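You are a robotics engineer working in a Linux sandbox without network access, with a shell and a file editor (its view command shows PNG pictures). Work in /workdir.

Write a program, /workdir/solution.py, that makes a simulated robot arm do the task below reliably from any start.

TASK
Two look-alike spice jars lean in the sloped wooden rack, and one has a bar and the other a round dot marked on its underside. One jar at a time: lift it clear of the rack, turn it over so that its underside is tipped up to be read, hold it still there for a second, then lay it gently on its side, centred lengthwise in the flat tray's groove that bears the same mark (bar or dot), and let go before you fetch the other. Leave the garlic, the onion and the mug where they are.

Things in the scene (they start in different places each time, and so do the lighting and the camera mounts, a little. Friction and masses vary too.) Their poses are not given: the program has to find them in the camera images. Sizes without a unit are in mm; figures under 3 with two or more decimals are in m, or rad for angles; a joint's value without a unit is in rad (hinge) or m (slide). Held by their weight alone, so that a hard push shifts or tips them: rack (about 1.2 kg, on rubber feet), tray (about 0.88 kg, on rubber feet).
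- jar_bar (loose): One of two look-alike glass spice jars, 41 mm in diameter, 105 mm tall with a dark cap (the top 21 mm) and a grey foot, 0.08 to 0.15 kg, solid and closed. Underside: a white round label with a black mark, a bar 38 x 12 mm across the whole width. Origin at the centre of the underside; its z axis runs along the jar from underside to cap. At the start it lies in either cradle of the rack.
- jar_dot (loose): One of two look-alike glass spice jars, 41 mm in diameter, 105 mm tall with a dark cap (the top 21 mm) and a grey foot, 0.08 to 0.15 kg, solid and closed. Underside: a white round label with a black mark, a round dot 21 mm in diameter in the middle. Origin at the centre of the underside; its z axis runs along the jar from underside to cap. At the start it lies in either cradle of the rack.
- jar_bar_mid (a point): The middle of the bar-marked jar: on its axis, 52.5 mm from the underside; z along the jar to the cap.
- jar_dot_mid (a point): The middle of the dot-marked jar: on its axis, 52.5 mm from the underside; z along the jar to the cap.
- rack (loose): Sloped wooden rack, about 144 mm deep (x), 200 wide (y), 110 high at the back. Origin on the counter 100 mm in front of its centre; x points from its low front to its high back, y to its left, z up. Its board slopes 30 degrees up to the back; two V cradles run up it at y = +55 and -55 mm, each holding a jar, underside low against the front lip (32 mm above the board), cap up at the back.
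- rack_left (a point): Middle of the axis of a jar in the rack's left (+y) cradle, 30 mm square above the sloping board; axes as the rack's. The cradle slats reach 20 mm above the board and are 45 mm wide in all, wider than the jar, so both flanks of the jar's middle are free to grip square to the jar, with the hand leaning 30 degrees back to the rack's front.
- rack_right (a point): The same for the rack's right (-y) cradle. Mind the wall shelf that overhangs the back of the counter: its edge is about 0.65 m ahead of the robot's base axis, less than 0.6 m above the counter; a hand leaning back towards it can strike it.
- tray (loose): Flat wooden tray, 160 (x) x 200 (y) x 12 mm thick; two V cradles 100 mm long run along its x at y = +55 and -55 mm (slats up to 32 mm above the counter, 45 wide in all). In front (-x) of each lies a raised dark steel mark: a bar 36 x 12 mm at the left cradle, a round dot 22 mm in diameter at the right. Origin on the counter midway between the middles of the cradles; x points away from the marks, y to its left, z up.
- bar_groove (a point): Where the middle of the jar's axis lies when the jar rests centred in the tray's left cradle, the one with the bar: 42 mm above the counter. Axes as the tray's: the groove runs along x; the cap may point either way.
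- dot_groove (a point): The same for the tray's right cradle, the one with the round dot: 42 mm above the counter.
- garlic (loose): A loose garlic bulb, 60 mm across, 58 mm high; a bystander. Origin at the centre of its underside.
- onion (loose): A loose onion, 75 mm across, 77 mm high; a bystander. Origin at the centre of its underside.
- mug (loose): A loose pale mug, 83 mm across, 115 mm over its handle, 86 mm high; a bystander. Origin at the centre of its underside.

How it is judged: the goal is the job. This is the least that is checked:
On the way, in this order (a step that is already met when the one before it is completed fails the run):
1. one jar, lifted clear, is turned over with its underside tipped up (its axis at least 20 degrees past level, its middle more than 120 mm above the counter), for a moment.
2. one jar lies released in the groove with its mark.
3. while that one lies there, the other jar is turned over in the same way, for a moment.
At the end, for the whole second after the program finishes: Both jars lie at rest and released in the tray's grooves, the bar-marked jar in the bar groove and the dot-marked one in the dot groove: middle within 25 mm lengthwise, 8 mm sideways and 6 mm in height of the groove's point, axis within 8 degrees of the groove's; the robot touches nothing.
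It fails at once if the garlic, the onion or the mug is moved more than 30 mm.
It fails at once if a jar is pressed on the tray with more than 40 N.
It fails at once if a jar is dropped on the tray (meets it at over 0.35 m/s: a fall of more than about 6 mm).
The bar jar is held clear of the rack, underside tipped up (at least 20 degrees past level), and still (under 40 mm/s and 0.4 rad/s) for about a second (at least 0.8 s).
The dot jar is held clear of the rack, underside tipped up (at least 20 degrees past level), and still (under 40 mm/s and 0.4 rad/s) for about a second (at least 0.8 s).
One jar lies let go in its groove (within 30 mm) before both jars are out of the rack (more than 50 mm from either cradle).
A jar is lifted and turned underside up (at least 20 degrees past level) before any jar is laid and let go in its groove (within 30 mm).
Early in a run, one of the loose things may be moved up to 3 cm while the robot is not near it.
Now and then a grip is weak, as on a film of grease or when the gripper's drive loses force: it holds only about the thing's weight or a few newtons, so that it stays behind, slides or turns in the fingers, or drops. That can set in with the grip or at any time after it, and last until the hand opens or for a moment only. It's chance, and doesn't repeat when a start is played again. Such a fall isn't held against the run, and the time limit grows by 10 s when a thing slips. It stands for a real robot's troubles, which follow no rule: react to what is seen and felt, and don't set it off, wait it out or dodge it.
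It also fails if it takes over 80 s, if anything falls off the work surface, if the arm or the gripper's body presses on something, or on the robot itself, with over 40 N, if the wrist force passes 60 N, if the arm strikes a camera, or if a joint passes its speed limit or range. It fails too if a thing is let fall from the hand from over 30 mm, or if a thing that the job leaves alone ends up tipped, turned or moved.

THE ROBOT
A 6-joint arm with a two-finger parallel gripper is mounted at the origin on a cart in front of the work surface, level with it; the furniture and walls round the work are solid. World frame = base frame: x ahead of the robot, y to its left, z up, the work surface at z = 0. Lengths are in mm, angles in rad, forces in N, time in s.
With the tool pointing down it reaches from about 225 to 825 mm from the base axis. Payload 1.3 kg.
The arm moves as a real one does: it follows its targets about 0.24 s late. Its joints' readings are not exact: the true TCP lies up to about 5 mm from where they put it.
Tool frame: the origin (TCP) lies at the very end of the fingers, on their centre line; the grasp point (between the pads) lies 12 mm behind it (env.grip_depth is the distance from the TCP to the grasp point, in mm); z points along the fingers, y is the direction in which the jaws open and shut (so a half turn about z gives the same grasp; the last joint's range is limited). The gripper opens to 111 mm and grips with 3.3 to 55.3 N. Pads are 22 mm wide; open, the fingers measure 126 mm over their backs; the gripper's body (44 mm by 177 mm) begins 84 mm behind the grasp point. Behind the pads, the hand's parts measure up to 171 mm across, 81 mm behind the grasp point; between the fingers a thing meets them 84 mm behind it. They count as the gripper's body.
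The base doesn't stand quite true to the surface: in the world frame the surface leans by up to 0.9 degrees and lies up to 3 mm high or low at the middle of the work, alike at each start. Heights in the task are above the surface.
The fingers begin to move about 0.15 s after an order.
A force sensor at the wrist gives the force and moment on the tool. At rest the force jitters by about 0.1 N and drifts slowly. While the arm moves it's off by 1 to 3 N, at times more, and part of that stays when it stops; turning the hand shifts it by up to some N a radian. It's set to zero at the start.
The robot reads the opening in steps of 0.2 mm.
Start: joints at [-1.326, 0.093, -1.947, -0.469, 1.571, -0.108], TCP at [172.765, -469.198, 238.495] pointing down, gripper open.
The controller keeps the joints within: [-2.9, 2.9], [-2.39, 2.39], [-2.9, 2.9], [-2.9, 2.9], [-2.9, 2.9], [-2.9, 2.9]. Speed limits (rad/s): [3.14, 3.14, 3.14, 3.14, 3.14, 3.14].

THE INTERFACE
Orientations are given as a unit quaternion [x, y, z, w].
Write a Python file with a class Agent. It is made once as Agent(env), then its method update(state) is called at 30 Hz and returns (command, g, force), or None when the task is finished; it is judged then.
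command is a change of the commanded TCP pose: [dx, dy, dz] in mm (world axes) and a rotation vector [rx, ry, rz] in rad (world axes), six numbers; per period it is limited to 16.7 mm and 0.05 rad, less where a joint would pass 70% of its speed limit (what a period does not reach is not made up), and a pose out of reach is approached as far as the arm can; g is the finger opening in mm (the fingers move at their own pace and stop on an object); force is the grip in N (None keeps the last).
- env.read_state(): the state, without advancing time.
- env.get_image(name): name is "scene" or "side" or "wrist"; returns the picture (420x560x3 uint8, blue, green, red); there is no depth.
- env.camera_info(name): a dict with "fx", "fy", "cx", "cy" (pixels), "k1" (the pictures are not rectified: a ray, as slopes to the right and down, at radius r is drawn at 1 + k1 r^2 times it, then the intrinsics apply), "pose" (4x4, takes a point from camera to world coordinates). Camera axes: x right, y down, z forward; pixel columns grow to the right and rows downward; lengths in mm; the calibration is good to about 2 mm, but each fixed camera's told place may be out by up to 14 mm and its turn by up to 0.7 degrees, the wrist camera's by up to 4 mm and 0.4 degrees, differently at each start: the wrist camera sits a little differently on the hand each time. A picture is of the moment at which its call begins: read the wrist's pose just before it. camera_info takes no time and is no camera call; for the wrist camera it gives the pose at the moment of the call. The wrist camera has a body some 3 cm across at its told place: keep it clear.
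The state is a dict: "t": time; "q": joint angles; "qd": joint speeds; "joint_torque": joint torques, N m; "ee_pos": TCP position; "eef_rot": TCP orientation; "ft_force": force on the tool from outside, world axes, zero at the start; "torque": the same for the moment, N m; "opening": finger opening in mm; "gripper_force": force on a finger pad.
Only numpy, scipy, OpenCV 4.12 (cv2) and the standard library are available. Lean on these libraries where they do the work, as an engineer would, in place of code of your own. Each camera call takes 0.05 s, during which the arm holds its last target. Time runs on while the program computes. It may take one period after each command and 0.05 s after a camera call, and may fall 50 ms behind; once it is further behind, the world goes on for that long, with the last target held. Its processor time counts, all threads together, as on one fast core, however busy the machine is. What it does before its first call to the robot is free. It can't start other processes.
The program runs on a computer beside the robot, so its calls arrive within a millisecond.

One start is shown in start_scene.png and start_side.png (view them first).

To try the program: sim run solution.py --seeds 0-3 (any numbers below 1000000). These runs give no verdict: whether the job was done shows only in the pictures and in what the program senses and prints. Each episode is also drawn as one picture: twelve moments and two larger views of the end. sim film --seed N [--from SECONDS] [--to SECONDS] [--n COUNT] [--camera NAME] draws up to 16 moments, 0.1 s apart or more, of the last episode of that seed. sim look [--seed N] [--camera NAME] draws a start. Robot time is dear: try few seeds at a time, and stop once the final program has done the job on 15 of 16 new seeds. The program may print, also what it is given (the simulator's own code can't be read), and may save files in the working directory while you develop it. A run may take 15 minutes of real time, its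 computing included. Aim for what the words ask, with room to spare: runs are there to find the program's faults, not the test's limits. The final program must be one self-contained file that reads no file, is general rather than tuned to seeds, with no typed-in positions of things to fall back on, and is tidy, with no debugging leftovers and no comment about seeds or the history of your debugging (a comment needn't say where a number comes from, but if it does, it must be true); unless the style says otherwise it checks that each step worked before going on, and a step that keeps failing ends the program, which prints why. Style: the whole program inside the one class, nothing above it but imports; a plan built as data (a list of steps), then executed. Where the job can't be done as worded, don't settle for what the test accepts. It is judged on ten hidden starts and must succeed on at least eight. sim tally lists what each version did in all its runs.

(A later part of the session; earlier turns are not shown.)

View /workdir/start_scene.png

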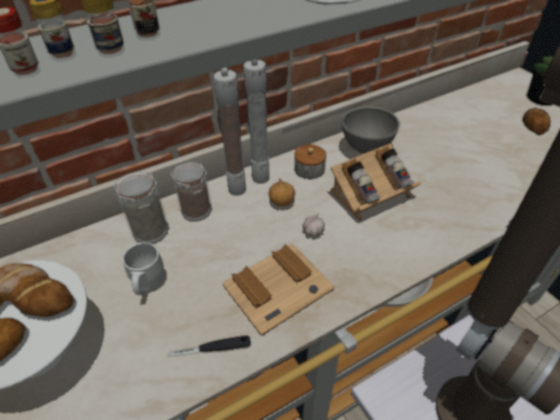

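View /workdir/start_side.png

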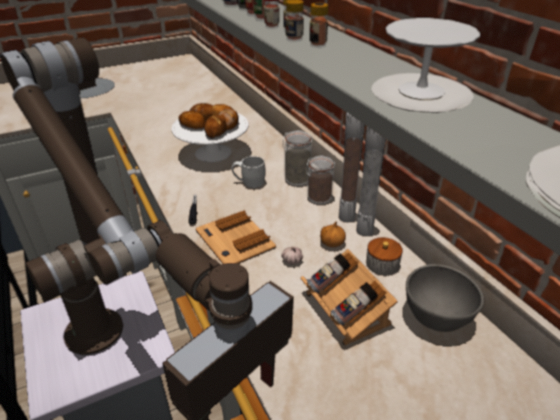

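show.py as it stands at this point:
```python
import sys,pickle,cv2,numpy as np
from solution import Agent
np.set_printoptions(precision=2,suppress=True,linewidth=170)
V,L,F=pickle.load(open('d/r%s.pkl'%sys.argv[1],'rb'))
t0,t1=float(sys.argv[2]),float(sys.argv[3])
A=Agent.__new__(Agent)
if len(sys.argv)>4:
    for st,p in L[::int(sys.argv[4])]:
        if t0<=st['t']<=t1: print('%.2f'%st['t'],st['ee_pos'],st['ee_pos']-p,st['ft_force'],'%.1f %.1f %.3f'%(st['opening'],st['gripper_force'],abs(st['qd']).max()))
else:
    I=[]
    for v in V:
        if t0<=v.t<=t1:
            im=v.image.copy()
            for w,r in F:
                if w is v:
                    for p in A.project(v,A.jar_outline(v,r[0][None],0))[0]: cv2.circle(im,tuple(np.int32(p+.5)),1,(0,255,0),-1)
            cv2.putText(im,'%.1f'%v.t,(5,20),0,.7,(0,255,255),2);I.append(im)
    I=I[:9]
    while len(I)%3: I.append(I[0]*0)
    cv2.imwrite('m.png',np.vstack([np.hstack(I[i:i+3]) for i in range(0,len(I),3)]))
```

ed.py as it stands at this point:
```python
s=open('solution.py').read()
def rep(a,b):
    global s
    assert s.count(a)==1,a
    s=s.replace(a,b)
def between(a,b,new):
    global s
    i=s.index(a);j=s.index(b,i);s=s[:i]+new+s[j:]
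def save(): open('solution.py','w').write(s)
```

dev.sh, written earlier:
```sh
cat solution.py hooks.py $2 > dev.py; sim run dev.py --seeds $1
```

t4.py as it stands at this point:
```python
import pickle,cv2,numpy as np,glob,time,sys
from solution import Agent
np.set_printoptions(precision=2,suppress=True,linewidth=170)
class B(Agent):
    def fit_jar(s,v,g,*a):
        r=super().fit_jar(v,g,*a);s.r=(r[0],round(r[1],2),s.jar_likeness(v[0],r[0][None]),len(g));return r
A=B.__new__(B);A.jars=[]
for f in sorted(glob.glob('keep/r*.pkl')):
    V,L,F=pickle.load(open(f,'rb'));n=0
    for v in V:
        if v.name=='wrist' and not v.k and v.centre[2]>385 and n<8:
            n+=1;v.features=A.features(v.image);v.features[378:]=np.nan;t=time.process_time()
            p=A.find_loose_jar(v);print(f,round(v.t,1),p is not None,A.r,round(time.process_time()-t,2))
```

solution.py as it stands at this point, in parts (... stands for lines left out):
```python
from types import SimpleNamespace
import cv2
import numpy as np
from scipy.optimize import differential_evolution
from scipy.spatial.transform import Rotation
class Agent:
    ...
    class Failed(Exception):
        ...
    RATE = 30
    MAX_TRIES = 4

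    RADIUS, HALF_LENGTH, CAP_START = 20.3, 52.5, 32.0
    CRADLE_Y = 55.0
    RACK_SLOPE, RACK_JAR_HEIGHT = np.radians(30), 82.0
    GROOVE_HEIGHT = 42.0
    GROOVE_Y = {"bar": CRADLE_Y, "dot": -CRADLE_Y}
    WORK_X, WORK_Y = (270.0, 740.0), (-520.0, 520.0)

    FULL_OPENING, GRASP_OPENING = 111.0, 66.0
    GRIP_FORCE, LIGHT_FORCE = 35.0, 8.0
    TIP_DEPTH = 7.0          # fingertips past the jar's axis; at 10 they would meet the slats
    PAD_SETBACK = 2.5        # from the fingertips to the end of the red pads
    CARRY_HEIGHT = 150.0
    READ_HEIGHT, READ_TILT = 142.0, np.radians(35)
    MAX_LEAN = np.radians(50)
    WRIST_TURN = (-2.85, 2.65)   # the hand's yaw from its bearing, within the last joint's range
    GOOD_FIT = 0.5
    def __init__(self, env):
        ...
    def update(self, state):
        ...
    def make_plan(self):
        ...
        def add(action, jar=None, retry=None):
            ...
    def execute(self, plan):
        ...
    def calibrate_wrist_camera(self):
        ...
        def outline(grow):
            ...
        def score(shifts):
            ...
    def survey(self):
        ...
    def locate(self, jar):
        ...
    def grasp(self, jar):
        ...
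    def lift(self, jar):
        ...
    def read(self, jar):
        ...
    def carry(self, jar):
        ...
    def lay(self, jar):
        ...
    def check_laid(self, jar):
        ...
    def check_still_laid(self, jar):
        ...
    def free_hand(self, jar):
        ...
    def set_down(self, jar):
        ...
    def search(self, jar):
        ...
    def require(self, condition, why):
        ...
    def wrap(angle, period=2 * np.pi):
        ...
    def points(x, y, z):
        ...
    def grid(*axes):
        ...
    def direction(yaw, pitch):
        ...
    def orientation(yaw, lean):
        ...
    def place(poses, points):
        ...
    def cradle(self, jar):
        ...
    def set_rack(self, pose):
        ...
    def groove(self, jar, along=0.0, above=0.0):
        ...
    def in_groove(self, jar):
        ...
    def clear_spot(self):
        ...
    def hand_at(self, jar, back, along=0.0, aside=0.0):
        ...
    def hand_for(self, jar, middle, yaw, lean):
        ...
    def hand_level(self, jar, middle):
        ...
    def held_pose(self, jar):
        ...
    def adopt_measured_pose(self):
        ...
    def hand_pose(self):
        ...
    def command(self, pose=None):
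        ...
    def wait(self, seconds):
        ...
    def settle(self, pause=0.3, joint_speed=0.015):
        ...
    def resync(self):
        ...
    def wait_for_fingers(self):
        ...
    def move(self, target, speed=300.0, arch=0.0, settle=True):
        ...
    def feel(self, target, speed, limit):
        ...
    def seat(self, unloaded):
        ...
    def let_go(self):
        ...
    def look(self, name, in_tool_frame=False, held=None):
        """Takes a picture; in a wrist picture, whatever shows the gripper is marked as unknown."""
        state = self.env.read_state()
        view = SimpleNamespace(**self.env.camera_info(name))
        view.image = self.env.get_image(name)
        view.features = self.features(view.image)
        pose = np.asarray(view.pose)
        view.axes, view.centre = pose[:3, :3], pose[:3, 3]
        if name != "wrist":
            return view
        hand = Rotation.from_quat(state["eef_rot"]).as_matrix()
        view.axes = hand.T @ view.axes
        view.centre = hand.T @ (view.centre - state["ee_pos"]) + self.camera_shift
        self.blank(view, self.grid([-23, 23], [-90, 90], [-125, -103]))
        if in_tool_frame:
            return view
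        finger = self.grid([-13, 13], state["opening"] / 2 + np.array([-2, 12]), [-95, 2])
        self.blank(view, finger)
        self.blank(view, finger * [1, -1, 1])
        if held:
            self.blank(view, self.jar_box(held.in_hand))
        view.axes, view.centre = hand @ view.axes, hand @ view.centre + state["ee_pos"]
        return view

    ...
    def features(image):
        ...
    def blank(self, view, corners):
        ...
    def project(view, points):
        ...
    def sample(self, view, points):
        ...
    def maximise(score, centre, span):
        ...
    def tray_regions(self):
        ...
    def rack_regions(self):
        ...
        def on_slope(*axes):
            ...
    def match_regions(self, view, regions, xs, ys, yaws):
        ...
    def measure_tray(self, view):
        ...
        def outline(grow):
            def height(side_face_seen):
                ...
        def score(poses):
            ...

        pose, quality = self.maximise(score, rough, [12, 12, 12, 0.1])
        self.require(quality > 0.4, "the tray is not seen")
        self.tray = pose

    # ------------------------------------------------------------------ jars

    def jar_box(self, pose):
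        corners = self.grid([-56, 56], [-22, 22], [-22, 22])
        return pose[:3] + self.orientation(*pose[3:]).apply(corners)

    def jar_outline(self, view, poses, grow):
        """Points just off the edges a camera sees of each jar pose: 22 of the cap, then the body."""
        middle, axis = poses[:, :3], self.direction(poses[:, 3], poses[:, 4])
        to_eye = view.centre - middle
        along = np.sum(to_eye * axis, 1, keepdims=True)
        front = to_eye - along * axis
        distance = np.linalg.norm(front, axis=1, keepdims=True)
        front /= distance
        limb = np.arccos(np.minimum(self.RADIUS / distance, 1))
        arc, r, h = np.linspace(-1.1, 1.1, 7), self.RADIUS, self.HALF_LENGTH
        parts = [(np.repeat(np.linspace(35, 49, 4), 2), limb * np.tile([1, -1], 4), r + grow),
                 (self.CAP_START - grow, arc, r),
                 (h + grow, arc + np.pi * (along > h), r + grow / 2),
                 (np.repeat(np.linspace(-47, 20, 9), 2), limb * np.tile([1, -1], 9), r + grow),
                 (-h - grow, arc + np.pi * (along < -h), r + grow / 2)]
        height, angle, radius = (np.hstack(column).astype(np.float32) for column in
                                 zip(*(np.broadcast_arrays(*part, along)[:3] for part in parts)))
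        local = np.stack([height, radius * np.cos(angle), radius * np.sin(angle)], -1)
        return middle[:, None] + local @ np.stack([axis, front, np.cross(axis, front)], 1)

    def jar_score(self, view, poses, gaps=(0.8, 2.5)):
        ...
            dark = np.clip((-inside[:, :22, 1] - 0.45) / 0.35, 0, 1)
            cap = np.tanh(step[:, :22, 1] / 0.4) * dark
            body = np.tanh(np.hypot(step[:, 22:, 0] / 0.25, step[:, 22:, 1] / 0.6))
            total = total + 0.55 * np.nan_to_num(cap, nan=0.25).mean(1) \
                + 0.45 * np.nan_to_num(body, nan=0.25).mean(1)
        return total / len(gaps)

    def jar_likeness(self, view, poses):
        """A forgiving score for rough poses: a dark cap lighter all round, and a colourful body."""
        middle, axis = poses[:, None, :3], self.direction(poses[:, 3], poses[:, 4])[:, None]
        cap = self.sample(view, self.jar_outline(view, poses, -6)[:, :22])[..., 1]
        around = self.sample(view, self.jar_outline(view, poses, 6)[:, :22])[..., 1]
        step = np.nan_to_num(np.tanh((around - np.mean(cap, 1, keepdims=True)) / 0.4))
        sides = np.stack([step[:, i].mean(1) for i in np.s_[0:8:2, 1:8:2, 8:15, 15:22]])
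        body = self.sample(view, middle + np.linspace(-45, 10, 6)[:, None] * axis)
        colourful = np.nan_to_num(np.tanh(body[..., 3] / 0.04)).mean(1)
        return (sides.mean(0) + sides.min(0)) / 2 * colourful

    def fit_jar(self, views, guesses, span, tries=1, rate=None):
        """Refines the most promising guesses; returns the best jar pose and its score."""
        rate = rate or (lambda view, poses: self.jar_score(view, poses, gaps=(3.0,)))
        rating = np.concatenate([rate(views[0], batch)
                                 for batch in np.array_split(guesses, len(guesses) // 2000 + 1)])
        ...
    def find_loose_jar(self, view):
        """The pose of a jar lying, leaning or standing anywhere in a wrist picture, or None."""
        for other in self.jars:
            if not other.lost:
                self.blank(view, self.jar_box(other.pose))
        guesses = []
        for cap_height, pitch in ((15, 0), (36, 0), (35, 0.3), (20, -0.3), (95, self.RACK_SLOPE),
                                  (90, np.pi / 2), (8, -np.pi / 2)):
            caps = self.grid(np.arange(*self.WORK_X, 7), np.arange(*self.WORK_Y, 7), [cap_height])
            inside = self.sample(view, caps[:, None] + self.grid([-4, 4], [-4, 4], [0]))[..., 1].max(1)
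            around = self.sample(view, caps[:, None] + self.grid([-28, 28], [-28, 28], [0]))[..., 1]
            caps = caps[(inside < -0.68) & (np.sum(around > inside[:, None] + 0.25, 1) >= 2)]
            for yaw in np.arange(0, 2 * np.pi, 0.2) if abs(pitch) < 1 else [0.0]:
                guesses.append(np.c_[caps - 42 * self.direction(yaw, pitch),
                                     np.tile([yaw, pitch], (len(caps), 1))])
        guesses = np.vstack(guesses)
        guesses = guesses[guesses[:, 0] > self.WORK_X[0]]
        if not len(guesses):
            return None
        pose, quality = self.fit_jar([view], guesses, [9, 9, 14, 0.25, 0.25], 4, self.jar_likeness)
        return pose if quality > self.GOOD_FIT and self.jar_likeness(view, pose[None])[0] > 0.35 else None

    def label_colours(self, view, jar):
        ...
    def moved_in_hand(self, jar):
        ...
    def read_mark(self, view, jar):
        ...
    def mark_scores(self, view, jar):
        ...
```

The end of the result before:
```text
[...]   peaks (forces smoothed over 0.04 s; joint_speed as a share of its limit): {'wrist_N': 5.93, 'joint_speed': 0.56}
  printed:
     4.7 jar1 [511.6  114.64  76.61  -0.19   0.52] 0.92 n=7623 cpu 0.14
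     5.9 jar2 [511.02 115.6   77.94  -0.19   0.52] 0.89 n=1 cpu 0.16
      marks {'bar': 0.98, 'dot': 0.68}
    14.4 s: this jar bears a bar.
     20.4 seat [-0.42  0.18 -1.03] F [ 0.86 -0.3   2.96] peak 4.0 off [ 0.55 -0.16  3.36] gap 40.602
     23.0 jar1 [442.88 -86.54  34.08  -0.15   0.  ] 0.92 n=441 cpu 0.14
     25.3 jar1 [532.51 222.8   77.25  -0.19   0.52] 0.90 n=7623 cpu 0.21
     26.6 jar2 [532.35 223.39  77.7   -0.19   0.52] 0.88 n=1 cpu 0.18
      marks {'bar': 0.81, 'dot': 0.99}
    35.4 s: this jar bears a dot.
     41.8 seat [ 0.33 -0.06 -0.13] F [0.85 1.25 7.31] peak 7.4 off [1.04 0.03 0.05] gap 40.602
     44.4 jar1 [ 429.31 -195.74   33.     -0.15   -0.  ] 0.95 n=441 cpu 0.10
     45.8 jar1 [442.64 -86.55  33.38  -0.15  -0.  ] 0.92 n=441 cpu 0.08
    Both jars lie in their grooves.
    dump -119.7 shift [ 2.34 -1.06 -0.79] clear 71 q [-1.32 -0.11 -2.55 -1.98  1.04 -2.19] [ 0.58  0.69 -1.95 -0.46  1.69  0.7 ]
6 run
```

```bash
cd /workdir; cat > drop0.py <<'E'

class Agent(Agent):
    # development only: opens the fingers for a moment at a chosen point of a step
    def __init__(s,env):
        s.t_drop=None;s.todo=list(DROPS);print('DROPS',s.todo);super().__init__(env)
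    def arm(s,name):
        if s.todo and s.todo[0][0]==name:
            _,dt,*d=s.todo.pop(0)
            if dt is not None: s.t_drop=s.state['t']+dt;s.left=d[0] if d else 8;s.g=d[1] if d else 43.
    def lift(s,j): s.arm('lift');return super().lift(j)
    def read(s,j): s.arm('read');return super().read(j)
    def carry(s,j): s.arm('carry');return super().carry(j)
    def lay(s,j): s.arm('lay');return super().lay(j)
    def update(s,st):
        r=super().update(st)
        if r and s.t_drop and s.t_drop<st['t'] and s.left: s.left-=1;r=(r[0],s.g,r[2])
        return r
E
cat > dt.sh <<'E'
(cat drop0.py; echo "DROPS=$2") > drop.py; sh dev.sh $1 drop.py | grep -v "regions\|  fit"
E
sh dt.sh 12 "[('read',3.2),('lay',None),('lift',.1)]"; sh dt.sh 7 "[('read',3.2),('lay',None),('lift',.75)]"; sh dt.sh 9 "[('read',1.2),('lay',None),('lay',.6)]"
```

```text
seed 12: ran (82.55 s, 2.52 s of it while the program computed)
  peaks (forces smoothed over 0.04 s; joint_speed as a share of its limit): {'wrist_N': 6.05, 'joint_speed': 0.66}
  printed:
    DROPS [('read', 3.2), ('lay', None), ('lift', 0.1)]
     3.6 jar1 [ 539.58 -161.05   75.26   -0.14    0.52] 0.92 n=7623 cpu 0.15
     4.8 jar2 [ 538.98 -160.43   76.31   -0.13    0.52] 0.92 n=1 cpu 0.15
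    8.3 s: lift failed: the jar slipped out of the fingers
     11.9 jar1 [ 537.95 -160.31   73.16    6.15    0.51] 0.90 n=17632 cpu 0.44
     14.0 jar1 [ 539.18 -160.78   75.94    6.15    0.52] 0.92 n=7623 cpu 0.18
     15.2 jar2 [ 538.91 -160.43   76.4     6.15    0.52] 0.92 n=1 cpu 0.16
      marks {'bar': 0.97, 'dot': 0.64}
    23.6 s: read failed: the jar slipped out of the fingers
     26.7 jar1 [ 431.99 -466.     10.59    1.51   -0.01] 0.84 n=4598 cpu 0.38
     29.3 jar1 [ 433.18 -468.01    9.92    1.5    -0.01] 0.83 n=7623 cpu 0.14
     30.5 jar2 [ 432.16 -467.34   12.01    1.5     0.  ] 0.84 n=1 cpu 0.18
      marks {'bar': 0.98, 'dot': 0.65}
    38.1 s: this jar bears a bar.
     45.2 seat [ 0.56 -0.25 -0.29] F [ 0.38 -0.03  6.44] peak 6.9 off [ 2.03 -1.83  1.05] gap 40.602
     47.8 jar1 [454.16 251.26  37.31  -0.16   0.01] 0.95 n=441 cpu 0.09
     50.4 jar1 [ 524.83 -269.92   75.19   -0.13    0.52] 0.92 n=7623 cpu 0.13
     51.5 jar2 [ 524.36 -269.55   75.51   -0.13    0.52] 0.92 n=1 cpu 0.19
    55.2 s: lift failed: the jar slipped out of the fingers
     58.6 jar1 [ 523.17 -269.34   72.24   -0.13    0.51] 0.90 n=15785 cpu 0.46
     60.4 jar1 [ 524.66 -269.94   75.06   -0.13    0.52] 0.93 n=7623 cpu 0.14
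     61.4 jar2 [ 524.3  -269.56   75.53   -0.13    0.52] 0.92 n=1 cpu 0.20
      marks {'bar': 0.74, 'dot': 0.98}
    70.2 s: this jar bears a dot.
     77.0 seat [ 0.45 -0.02 -0.15] F [-0.06 -2.29  7.63] peak 7.6 off [ 1.5  -1.46 -0.46] gap 40.602
    dump -90.7 shift [-2.01  0.55  2.54] clear 35 q [-1.32  0.01 -2.48 -1.92  1.06 -2.49] [ 0.48  0.76 -1.69 -0.43  1.86  0.64]
     79.7 jar1 [435.79 142.72  36.3   -0.16   0.  ] 0.95 n=441 cpu 0.09
     81.0 jar1 [454.   251.13  36.6   -0.15   0.01] 0.95 n=441 cpu 0.09
    Both jars lie in their grooves.
    dump -90.7 shift [-2.01  0.55  2.54] clear 35 q [-1.32  0.01 -2.48 -1.92  1.06 -2.49] [ 0.48  0.76 -1.69 -0.43  1.86  0.64]
seed 12 drawn, picture: /workdir/pics/film_26_12.png
1 run
seed 7: stopped at 80.00 s: out of time (80.0 s, 8.24 s of it while the program computed)
  peaks (forces smoothed over 0.04 s; joint_speed as a share of its limit): {'wrist_N': 6.01, 'joint_speed': 0.65}
  printed:
    DROPS [('read', 3.2), ('lay', None), ('lift', 0.75)]
     4.1 jar1 [ 535.78 -124.04   76.4    -0.11    0.52] 0.91 n=7623 cpu 0.15
     5.3 jar2 [ 535.25 -123.66   76.71   -0.11    0.52] 0.91 n=1 cpu 0.15
      marks {'bar': 0.96, 'dot': 0.58}
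    13.8 s: read failed: the jar slipped out of the fingers
     16.8 jar1 [ 429.3  -413.82    9.58    1.52   -0.06] 0.82 n=6188 cpu 0.34
     19.3 jar1 [ 431.94 -415.1    10.84    1.49   -0.01] 0.82 n=7623 cpu 0.14
     20.6 jar2 [ 430.96 -414.71   12.45    1.5    -0.  ] 0.83 n=1 cpu 0.15
      marks {'bar': 0.97, 'dot': 0.57}
    28.3 s: this jar bears a bar.
     35.4 seat [ 0.44 -0.11 -0.27] F [0.15 0.21 7.32] peak 7.3 off [ 1.97 -1.06  0.82] gap 40.602
     38.0 jar1 [451.55 252.62  36.69   0.14   0.  ] 0.95 n=441 cpu 0.12
     40.4 jar1 [ 522.95 -233.43   75.56   -0.11    0.52] 0.92 n=7623 cpu 0.20
     41.6 jar2 [ 522.57 -232.94   75.95   -0.11    0.52] 0.92 n=1 cpu 0.19
    45.9 s: lift failed: the jar slipped out of the fingers
     48.5 jar1 [ 292.15 -311.09    9.24    1.18    0.28] 0.36 n=5895 cpu 0.37
     50.1 jar1 [ 602.19 -101.94   63.62    0.98    0.34] 0.30 n=16826 cpu 0.48
     51.7 jar1 [ 292.48 -241.44    8.61    5.18    0.43] 0.48 n=3389 cpu 0.37
     53.6 jar1 [438.15 112.16   9.4    3.35   0.05] 0.33 n=27782 cpu 0.50
     55.3 jar1 [321.81 220.17  40.93   0.25  -0.22] 0.32 n=5998 cpu 0.64
     57.4 jar1 [566.19 -91.66  36.59   6.22   0.05] 0.39 n=41623 cpu 0.80
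     59.4 jar1 [391.09 131.15  36.59   0.17   0.09] 0.42 n=21381 cpu 0.62
    59.4 s: locate failed: the jar is nowhere to be seen
     62.5 jar1 [ 295.1  -241.76    9.55    5.26    0.53] 0.48 n=6028 cpu 0.57
     64.3 jar1 [ 433.75 -258.46    9.44    3.13    0.28] 0.31 n=17097 cpu 0.50
     66.0 jar1 [ 292.44 -311.28    8.69    1.16    0.37] 0.38 n=3555 cpu 0.44
     68.0 jar1 [ 632.75 -290.77   20.63    5.54   -0.06] 0.29 n=27257 cpu 0.55
     69.8 jar1 [323.01 220.76  46.2    0.17  -0.25] 0.33 n=6314 cpu 0.47
     71.9 jar1 [566.47 -91.66  36.59   6.21   0.06] 0.39 n=41438 cpu 0.60
     73.7 jar1 [391.11 131.21  36.5    0.17   0.09] 0.42 n=21267 cpu 0.48
    73.7 s: locate failed: the jar is nowhere to be seen
     76.9 jar1 [ 294.81 -241.85    9.1     5.26    0.53] 0.48 n=5955 cpu 0.45
    dump -121.5 shift [-0.97  1.12  1.24] clear 39 q [-1.32 -0.12 -2.53 -1.96  1.05 -2.43] [ 0.49  0.7  -1.72 -0.45  1.84  0.34]
     78.5 jar1 [515.   -75.3    8.6    1.72   0.39] 0.33 n=17350 cpu 0.44
seed 7 drawn, picture: /workdir/pics/film_27_7.png
1 run
seed 9: stopped at 80.00 s: out of time (80.0 s, 6.62 s of it while the program computed)
  peaks (forces smoothed over 0.04 s; joint_speed as a share of its limit): {'wrist_N': 5.05, 'joint_speed': 0.53}
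  printed:
    DROPS [('read', 1.2), ('lay', None), ('lay', 0.6)]
     3.8 jar1 [ 545.8  -105.16   76.45    0.11    0.53] 0.79 n=7623 cpu 0.16
     5.0 jar2 [ 544.93 -104.73   77.2     0.11    0.53] 0.78 n=1 cpu 0.16
    11.5 s: read failed: the jar slipped out of the fingers
     14.9 jar1 [ 456.67 -313.58   10.5     1.14   -0.09] 0.72 n=3446 cpu 0.42
     17.1 jar1 [ 458.33 -313.81   12.16    1.13   -0.01] 0.73 n=7623 cpu 0.15
     18.3 jar2 [ 457.78 -313.63   12.58    1.13   -0.  ] 0.73 n=1 cpu 0.22
      marks {'bar': 0.66, 'dot': 0.98}
    26.0 s: this jar bears a dot.
     32.5 seat [ 0.29  0.09 -0.15] F [0.71 0.24 5.8 ] peak 5.8 off [ 1.23 -0.74 -0.06] gap 40.602
     35.1 jar1 [513.08 126.89  37.55   0.17   0.01] 0.86 n=441 cpu 0.13
     37.0 jar1 [ 557.2  -214.64   75.65    0.11    0.53] 0.80 n=7623 cpu 0.14
     38.2 jar2 [ 556.62 -214.22   76.38    0.11    0.53] 0.79 n=1 cpu 0.19
      marks {'bar': 0.97, 'dot': 0.62}
    46.7 s: this jar bears a bar.
    50.7 s: lay failed: the jar slipped out of the fingers
     53.7 jar1 [395.71 272.22  25.02   2.62   0.16] 0.31 n=19822 cpu 0.54
     55.2 jar1 [390.66 271.9   19.52   2.45   0.21] 0.28 n=12836 cpu 0.43
     56.9 jar1 [447.72 221.83  36.53   5.03   0.17] 0.33 n=6890 cpu 0.45
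     58.8 jar1 [564.62 -75.21  27.06   0.09  -0.06] 0.36 n=16056 cpu 0.47
     60.5 jar1 [387.24 266.69  23.24   2.65   0.36] 0.38 n=8255 cpu 0.38
     62.6 jar1 [299.99 261.75  28.85   0.55  -0.04] 0.36 n=9187 cpu 0.40
     64.3 jar1 [305.25 138.22  87.56   2.35   0.76] 0.31 n=2174 cpu 0.36
    64.3 s: locate failed: the jar is nowhere to be seen
     67.5 jar1 [400.94 271.56  34.16   2.63   0.12] 0.32 n=20124 cpu 0.46
     69.0 jar1 [451.11 137.36  19.28   1.49  -0.15] 0.28 n=12911 cpu 0.45
     70.7 jar1 [447.8  222.01  36.51   5.02   0.16] 0.32 n=6843 cpu 0.38
     72.7 jar1 [564.69 -75.33  26.65   0.1   -0.04] 0.36 n=15913 cpu 0.45
     74.4 jar1 [387.27 266.8   22.91   2.65   0.35] 0.38 n=8174 cpu 0.39
     76.6 jar1 [298.86 263.48  28.3    0.54  -0.06] 0.36 n=9122 cpu 0.44
    dump -113.8 shift [-0.95 -1.58  1.19] clear 45 q [-1.32 -0.11 -2.53 -1.89  1.03 -2.16] [ 0.54  0.69 -1.72 -0.44  1.94  0.54]
     78.2 jar1 [305.76 137.62  87.99   2.36   0.77] 0.31 n=2093 cpu 0.40
    78.2 s: locate failed: the jar is nowhere to be seen
seed 9 drawn, picture: /workdir/pics/film_28_9.png
1 run
```

```bash
cd /workdir; cp d/r-121.5.pkl d/r-113.8.pkl d/r-90.7.pkl keep/; sim film --seed 7 --from 45.5 --to 48.5 --n 16 --camera side; sim film --seed 9 --from 50.3 --to 53.3 --n 16 --camera scene; python3 show.py -113.8 53 65; python3 show.py -90.7 7 8.6 2
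```

View /workdir/m.png

View /workdir/pics/part_2_7.png

```text
picture: /workdir/pics/part_2_7.png
picture: /workdir/pics/part_3_9.png
7.06 [ 541.43 -161.15   71.88] [-1.   -0.26  1.65] [ 0.69 -0.05 -0.92] 66.1 0.0 0.056
7.12 [ 541.88 -161.22   71.16] [-0.55 -0.33  0.93] [ 0.23  0.01 -0.33] 66.1 0.0 0.029
7.19 [ 542.15 -161.26   70.77] [-0.28 -0.36  0.54] [ 0.15 -0.21 -0.25] 66.1 0.0 0.018
7.26 [ 542.3  -161.28   70.55] [-0.13 -0.39  0.32] [ 0.02 -0.24 -0.58] 66.1 0.0 0.008
7.33 [ 542.38 -161.3    70.42] [-0.04 -0.4   0.19] [-0.04 -0.34 -0.36] 66.1 0.0 0.006
7.39 [ 542.43 -161.3    70.34] [ 0.   -0.41  0.11] [ 0.16 -0.34 -0.28] 62.6 0.0 0.003
7.46 [ 542.45 -161.3    70.29] [ 0.02 -0.41  0.06] [ 0.03  0.08 -0.28] 53.7 0.0 0.002
7.53 [ 542.46 -161.3    70.26] [ 0.03 -0.41  0.03] [-0.02 -0.3  -0.47] 43.6 0.0 0.005
7.59 [ 542.48 -161.19   70.25] [ 0.05 -0.29  0.02] [-0.07 -0.26 -0.06] 40.2 35.0 0.014
7.66 [ 542.48 -161.19   70.25] [ 0.06 -0.29  0.02] [-0.04 -0.16 -0.05] 40.2 35.0 0.005
7.78 [ 542.52 -161.17   70.26] [ 0.2  -0.29 -0.19] [-0.01 -0.3  -0.15] 40.6 8.3 0.020
7.84 [ 542.52 -161.17   70.24] [ 0.88 -0.38 -1.57] [-0.03 -0.24 -0.38] 40.8 2.2 0.006
7.91 [ 542.52 -161.17   70.24] [ 2.65 -0.62 -5.17] [ 0.22 -0.36 -0.12] 40.8 2.0 0.004
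7.97 [ 542.52 -161.17   70.24] [  5.66  -1.03 -11.27] [ 0.47 -0.39 -0.33] 40.8 2.0 0.002
8.04 [ 542.49 -161.17   70.24] [  9.49  -1.54 -19.1 ] [ 0.34 -0.06 -0.78] 40.8 2.0 0.048
8.11 [ 541.62 -161.05   72.01] [ 12.77  -1.98 -25.73] [ 0.29 -0.52 -1.32] 40.8 2.0 0.191
8.18 [ 539.46 -160.75   76.79] [ 14.48  -2.21 -28.79] [ 0.77 -0.54 -1.63] 40.6 2.0 0.299
8.24 [ 536.59 -160.36   83.68] [ 14.61  -2.23 -28.  ] [ 0.16  0.29 -0.31] 37.4 2.0 0.380
8.31 [ 533.83 -159.98   91.94] [ 11.85  -1.84 -19.73] [-1.09 -0.23  2.18] 23.8 2.0 0.402
8.38 [ 530.43 -159.23   98.14] [  8.46  -1.09 -13.54] [ 0.23 -0.48 -0.97] 6.7 0.0 0.332
8.44 [ 527.98 -158.82  103.6 ] [ 6.   -0.68 -8.07] [ 0.18  0.05 -0.11] 2.8 0.0 0.244
8.51 [ 525.9  -158.48  106.78] [ 3.92 -0.34 -4.9 ] [ 0.41  0.08 -0.62] 9.9 0.0 0.151
8.57 [ 524.45 -158.34  108.68] [ 2.47 -0.2  -3.  ] [-0.14 -0.41 -0.47] 19.6 0.0 0.097
```

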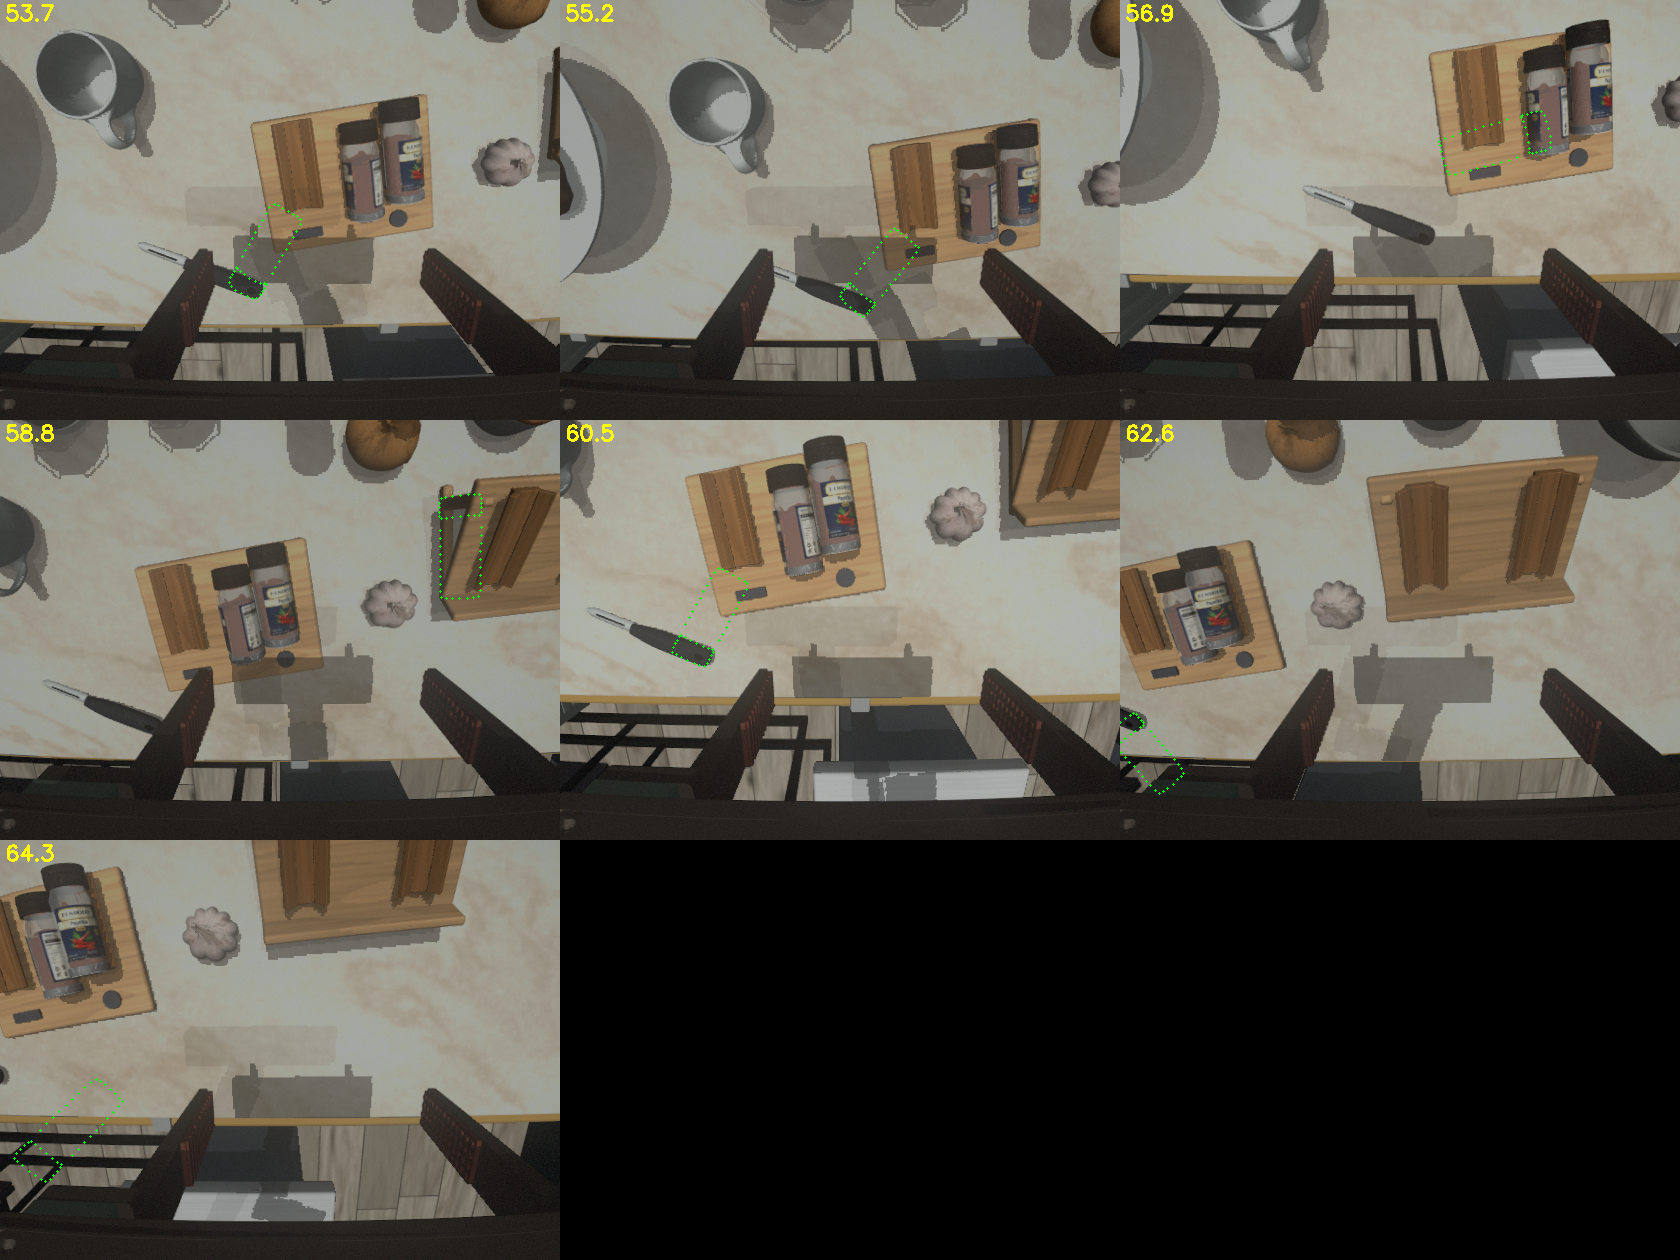

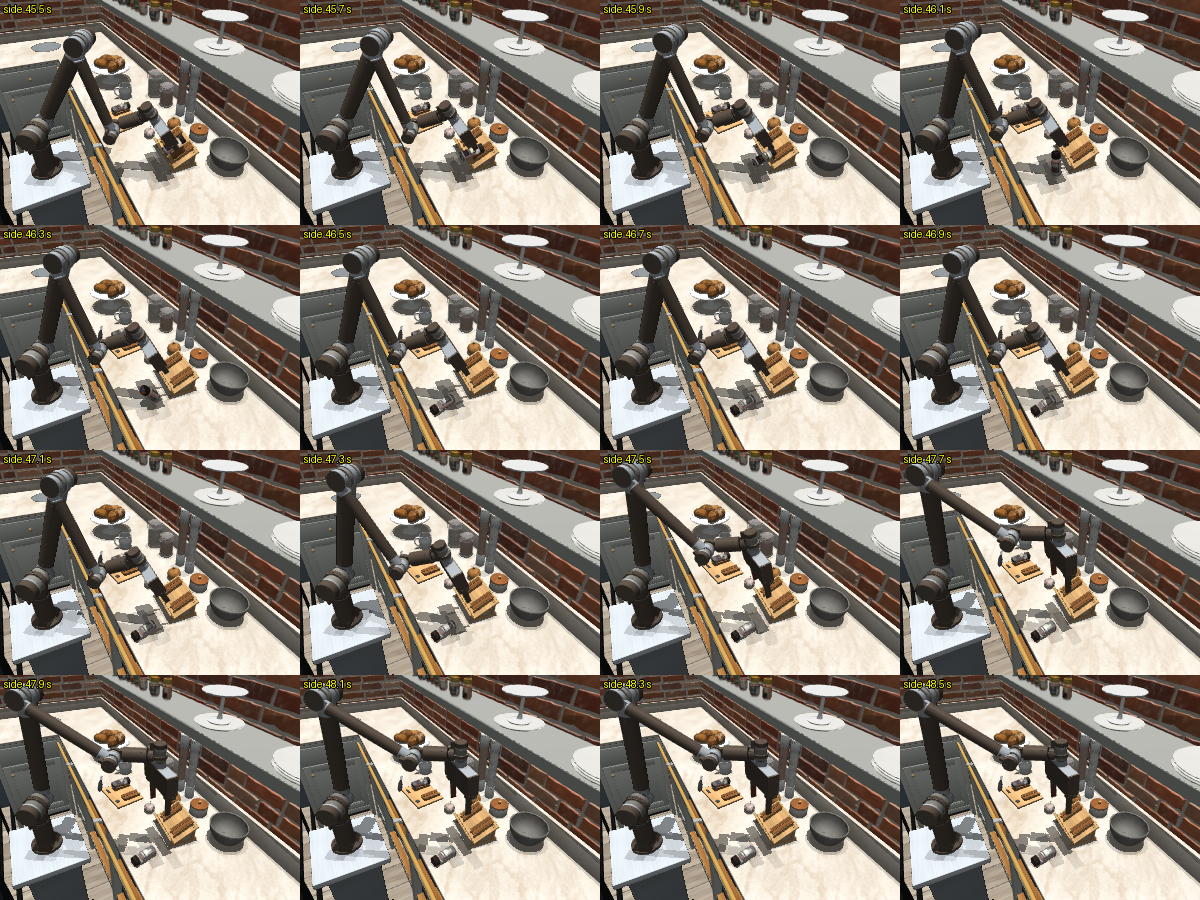

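```bash
cd /workdir; python3 show.py -121.5 48 55.5
```

View /workdir/m.png

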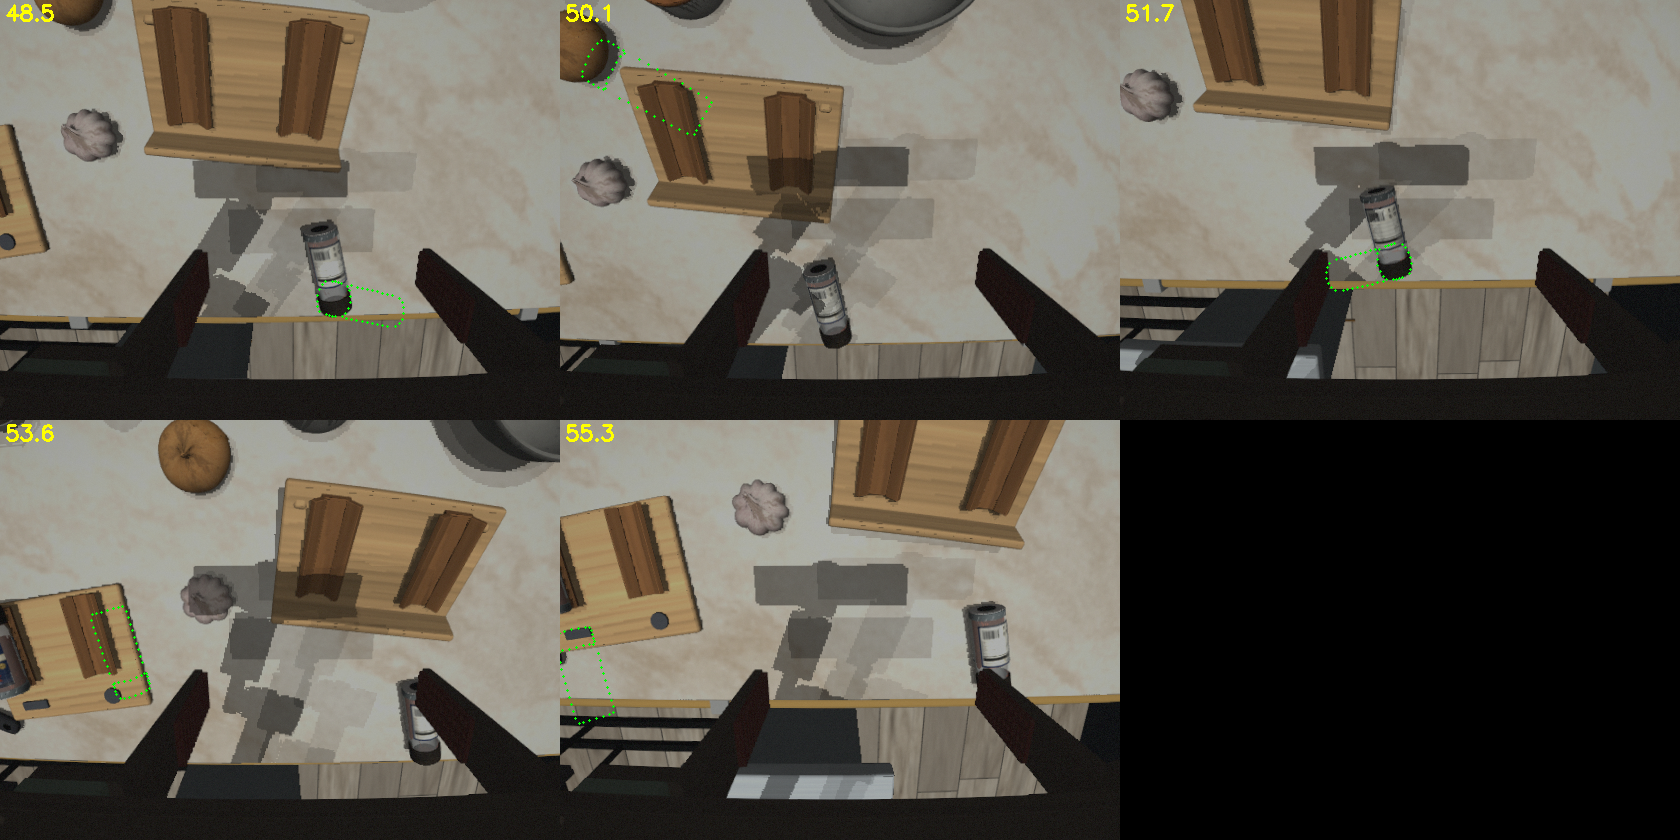

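```bash
cd /workdir; python3 - <<'E'
from ed import *
between('''    def jar_box''','''    def jar_outline''','''    def jar_hull(self, pose, margin):
        ring = (self.RADIUS + margin) * np.exp(2j * np.pi * np.arange(16) / 16)
        ends = (self.HALF_LENGTH + margin) * np.array([[-1], [1]])
        return pose[:3] + self.orientation(*pose[3:]).apply(self.points(ends, ring.real, ring.imag))

''')
rep("self.jar_box(held.in_hand)","self.jar_hull(held.in_hand, 3)")
rep("self.jar_box(other.pose)","self.jar_hull(other.pose, -1)")
between('''    def jar_likeness''','''    def fit_jar''','''    def jar_likeness(self, view, poses):
        """A forgiving score for rough poses: a cap darker than all round it, a patterned body."""
        inside = self.sample(view, self.jar_outline(view, poses, -5))
        step = self.sample(view, self.jar_outline(view, poses, 5)) - inside
        cap = np.nan_to_num(np.tanh(step[:, :22, 1] / 0.4), nan=0.3)
        sides = np.stack([cap[:, i].mean(1) for i in np.s_[0:8:2, 1:8:2, 8:15, 15:22]])
        edge = np.nan_to_num(np.tanh(np.hypot(step[:, 22:, 0] / 0.25, step[:, 22:, 1] / 0.6)), nan=0.3)
        pattern = np.nan_to_num(np.tanh(inside[:, 22:, 3] / 0.04), nan=0.3)
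        return (2 * sides.mean(0) + sides.min(0)) / 3 * (edge * pattern).mean(1)

''')
rep("[9, 9, 14, 0.25, 0.25], 4,","[10, 10, 14, 0.3, 0.3], 5,")
rep("self.jar_likeness(view, pose[None])[0] > 0.35","self.jar_likeness(view, pose[None])[0] > 0.25")
rep("(270.0, 740.0), (-520.0, 520.0)","(255.0, 740.0), (-640.0, 520.0)")
rep("guesses[:, 0] > self.WORK_X[0]]","guesses[:, 0] > self.WORK_X[0] + 20]")
rep("[..., 1].max(1)","[..., 1].max(1)")
save()
E
cat > t4.py <<'E'
import pickle,cv2,numpy as np,glob,time,sys
from types import SimpleNamespace as N
from solution import Agent
np.set_printoptions(precision=2,suppress=True,linewidth=170)
class B(Agent):
    def fit_jar(s,v,g,*a):
        r=super().fit_jar(v,g,*a);s.r='%s q %.2f like %.2f n %d'%(r[0],r[1],s.jar_likeness(v[0],r[0][None])[0],len(g));return r
A=B.__new__(B)
O={'-100.6':[521,-246.4,76,.03,.52],'-85.8':[540,-235,76,.18,.52],'-95.0':[572,227,78,-.16,.52],'-113.8':[513,127,37.5,.17,0],'-121.5':[451.5,252.6,36.7,.14,0],'-90.7':[524,-269.5,75.5,-.13,.52]}
for k,o in O.items():
    V,L,F=pickle.load(open('keep/r%s.pkl'%k,'rb'));n=0;A.jars=[N(lost=False,pose=np.array(o))]
    for v in V:
        if v.name=='wrist' and not v.k and v.centre[2]>385 and n<7:
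            n+=1;v.features=A.features(v.image);v.features[378:]=np.nan;t=time.process_time()
            p=A.find_loose_jar(v);print(k,round(v.t,1),p is not None,A.r,round(time.process_time()-t,2))
E
python3 t4.py
```

```text
-100.6 14.9 True [ 272.83 -360.37   79.74    0.71    0.52] q 0.52 like 0.33 n 25691 0.7
-100.6 16.5 True [ 297.86 -260.65   86.35    0.71    0.54] q 0.53 like 0.35 n 32267 0.73
-100.6 18.3 True [ 298.27 -458.78   87.82    0.7     0.55] q 0.52 like 0.34 n 31623 0.7
-100.6 20.2 True [ 393.96 -263.81   81.01    0.7     0.51] q 0.52 like 0.32 n 71326 0.9
-100.6 22.3 True [ 394.65 -463.09   83.8     0.73    0.48] q 0.53 like 0.32 n 49394 0.85
-100.6 25.0 True [293.8  -64.03  84.57   0.72   0.46] q 0.52 like 0.29 n 49371 0.88
-100.6 26.6 True [392.48 -64.19  84.86   0.72   0.46] q 0.52 like 0.33 n 92347 1.02
-85.8 15.1 False [ 269.73 -367.61   81.89    0.68    0.47] q 0.43 like 0.19 n 6542 0.58
-85.8 16.5 False [ 294.66 -180.62   58.99   -0.12   -1.63] q 0.42 like 0.29 n 12521 0.6
-85.8 18.1 False [292.96  17.77  56.63  -0.1   -1.64] q 0.46 like 0.19 n 11439 0.55
-85.8 20.0 False [ 384.94 -178.09   65.82    5.89    0.71] q 0.44 like 0.29 n 29695 0.64
-85.8 21.6 False [304.25 202.16  79.11   5.18   0.5 ] q 0.45 like 0.26 n 35498 0.69
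-85.8 23.4 False [287.36 191.08  77.02   0.54   0.82] q 0.46 like 0.26 n 19990 0.59
-85.8 33.9 True [291.15 332.84  85.26   1.4    0.34] q 0.52 like 0.27 n 9840 0.53
-95.0 14.1 True [369.04 169.18  10.71   2.9    0.01] q 0.66 like 0.42 n 37406 0.71
-95.0 15.6 True [366.93 171.34   8.64   2.94   0.04] q 0.65 like 0.45 n 52157 0.85
-95.0 17.0 True [369.09 170.03  11.9    2.89  -0.01] q 0.74 like 0.51 n 22657 0.76
-95.0 58.6 True [ 493.39 -149.87   36.28    6.16   -0.04] q 0.90 like 0.85 n 16122 0.57
-113.8 14.9 True [ 555.6  -212.64   75.39    0.11    0.53] q 0.73 like 0.44 n 24871 0.63
-113.8 53.7 True [491.29 165.97  27.67   6.44  -0.01] q 0.75 like 0.47 n 44067 0.73
-113.8 55.2 True [491.07 164.57  24.97   0.16  -0.02] q 0.71 like 0.45 n 40489 0.69
-113.8 56.9 True [491.88 165.63  26.36   0.16  -0.02] q 0.75 like 0.47 n 15692 0.57
-113.8 58.8 True [490.33 165.79  27.23   0.17  -0.02] q 0.73 like 0.40 n 46731 0.72
-113.8 60.5 True [489.82 166.57  27.83   0.17  -0.05] q 0.73 like 0.43 n 20098 0.68
-113.8 62.6 True [489.21 164.89  29.72   0.18  -0.02] q 0.67 like 0.33 n 36880 0.67
-121.5 16.8 True [ 520.23 -231.23   74.32    6.18    0.52] q 0.92 like 0.82 n 28068 0.74
-121.5 48.5 True [ 348.41 -264.89   22.02    0.23    0.  ] q 0.65 like 0.29 n 24416 0.62
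-121.5 50.1 True [ 388.33 -466.45   72.39    0.7     0.52] q 0.53 like 0.31 n 44198 0.72
-121.5 51.7 True [ 339.19 -266.71    7.07    3.35   -0.03] q 0.76 like 0.43 n 14862 0.6
-121.5 53.6 True [ 350.89 -267.09   22.26    3.27   -0.03] q 0.61 like 0.48 n 60281 0.89
-121.5 55.3 True [ 297.96 -259.77   87.77    0.7     0.56] q 0.56 like 0.34 n 17482 0.57
-121.5 57.4 True [398.83 -57.24  87.88   0.71   0.59] q 0.54 like 0.33 n 71770 0.89
-90.7 11.9 True [ 537.99 -160.3    73.37    6.15    0.51] q 0.90 like 0.80 n 53120 0.78
-90.7 26.7 True [ 431.94 -465.98   10.62    1.51   -0.01] q 0.84 like 0.78 n 19972 0.64
-90.7 58.6 True [ 381.35 -426.46   85.87    0.71    0.49] q 0.58 like 0.42 n 38442 0.68
```

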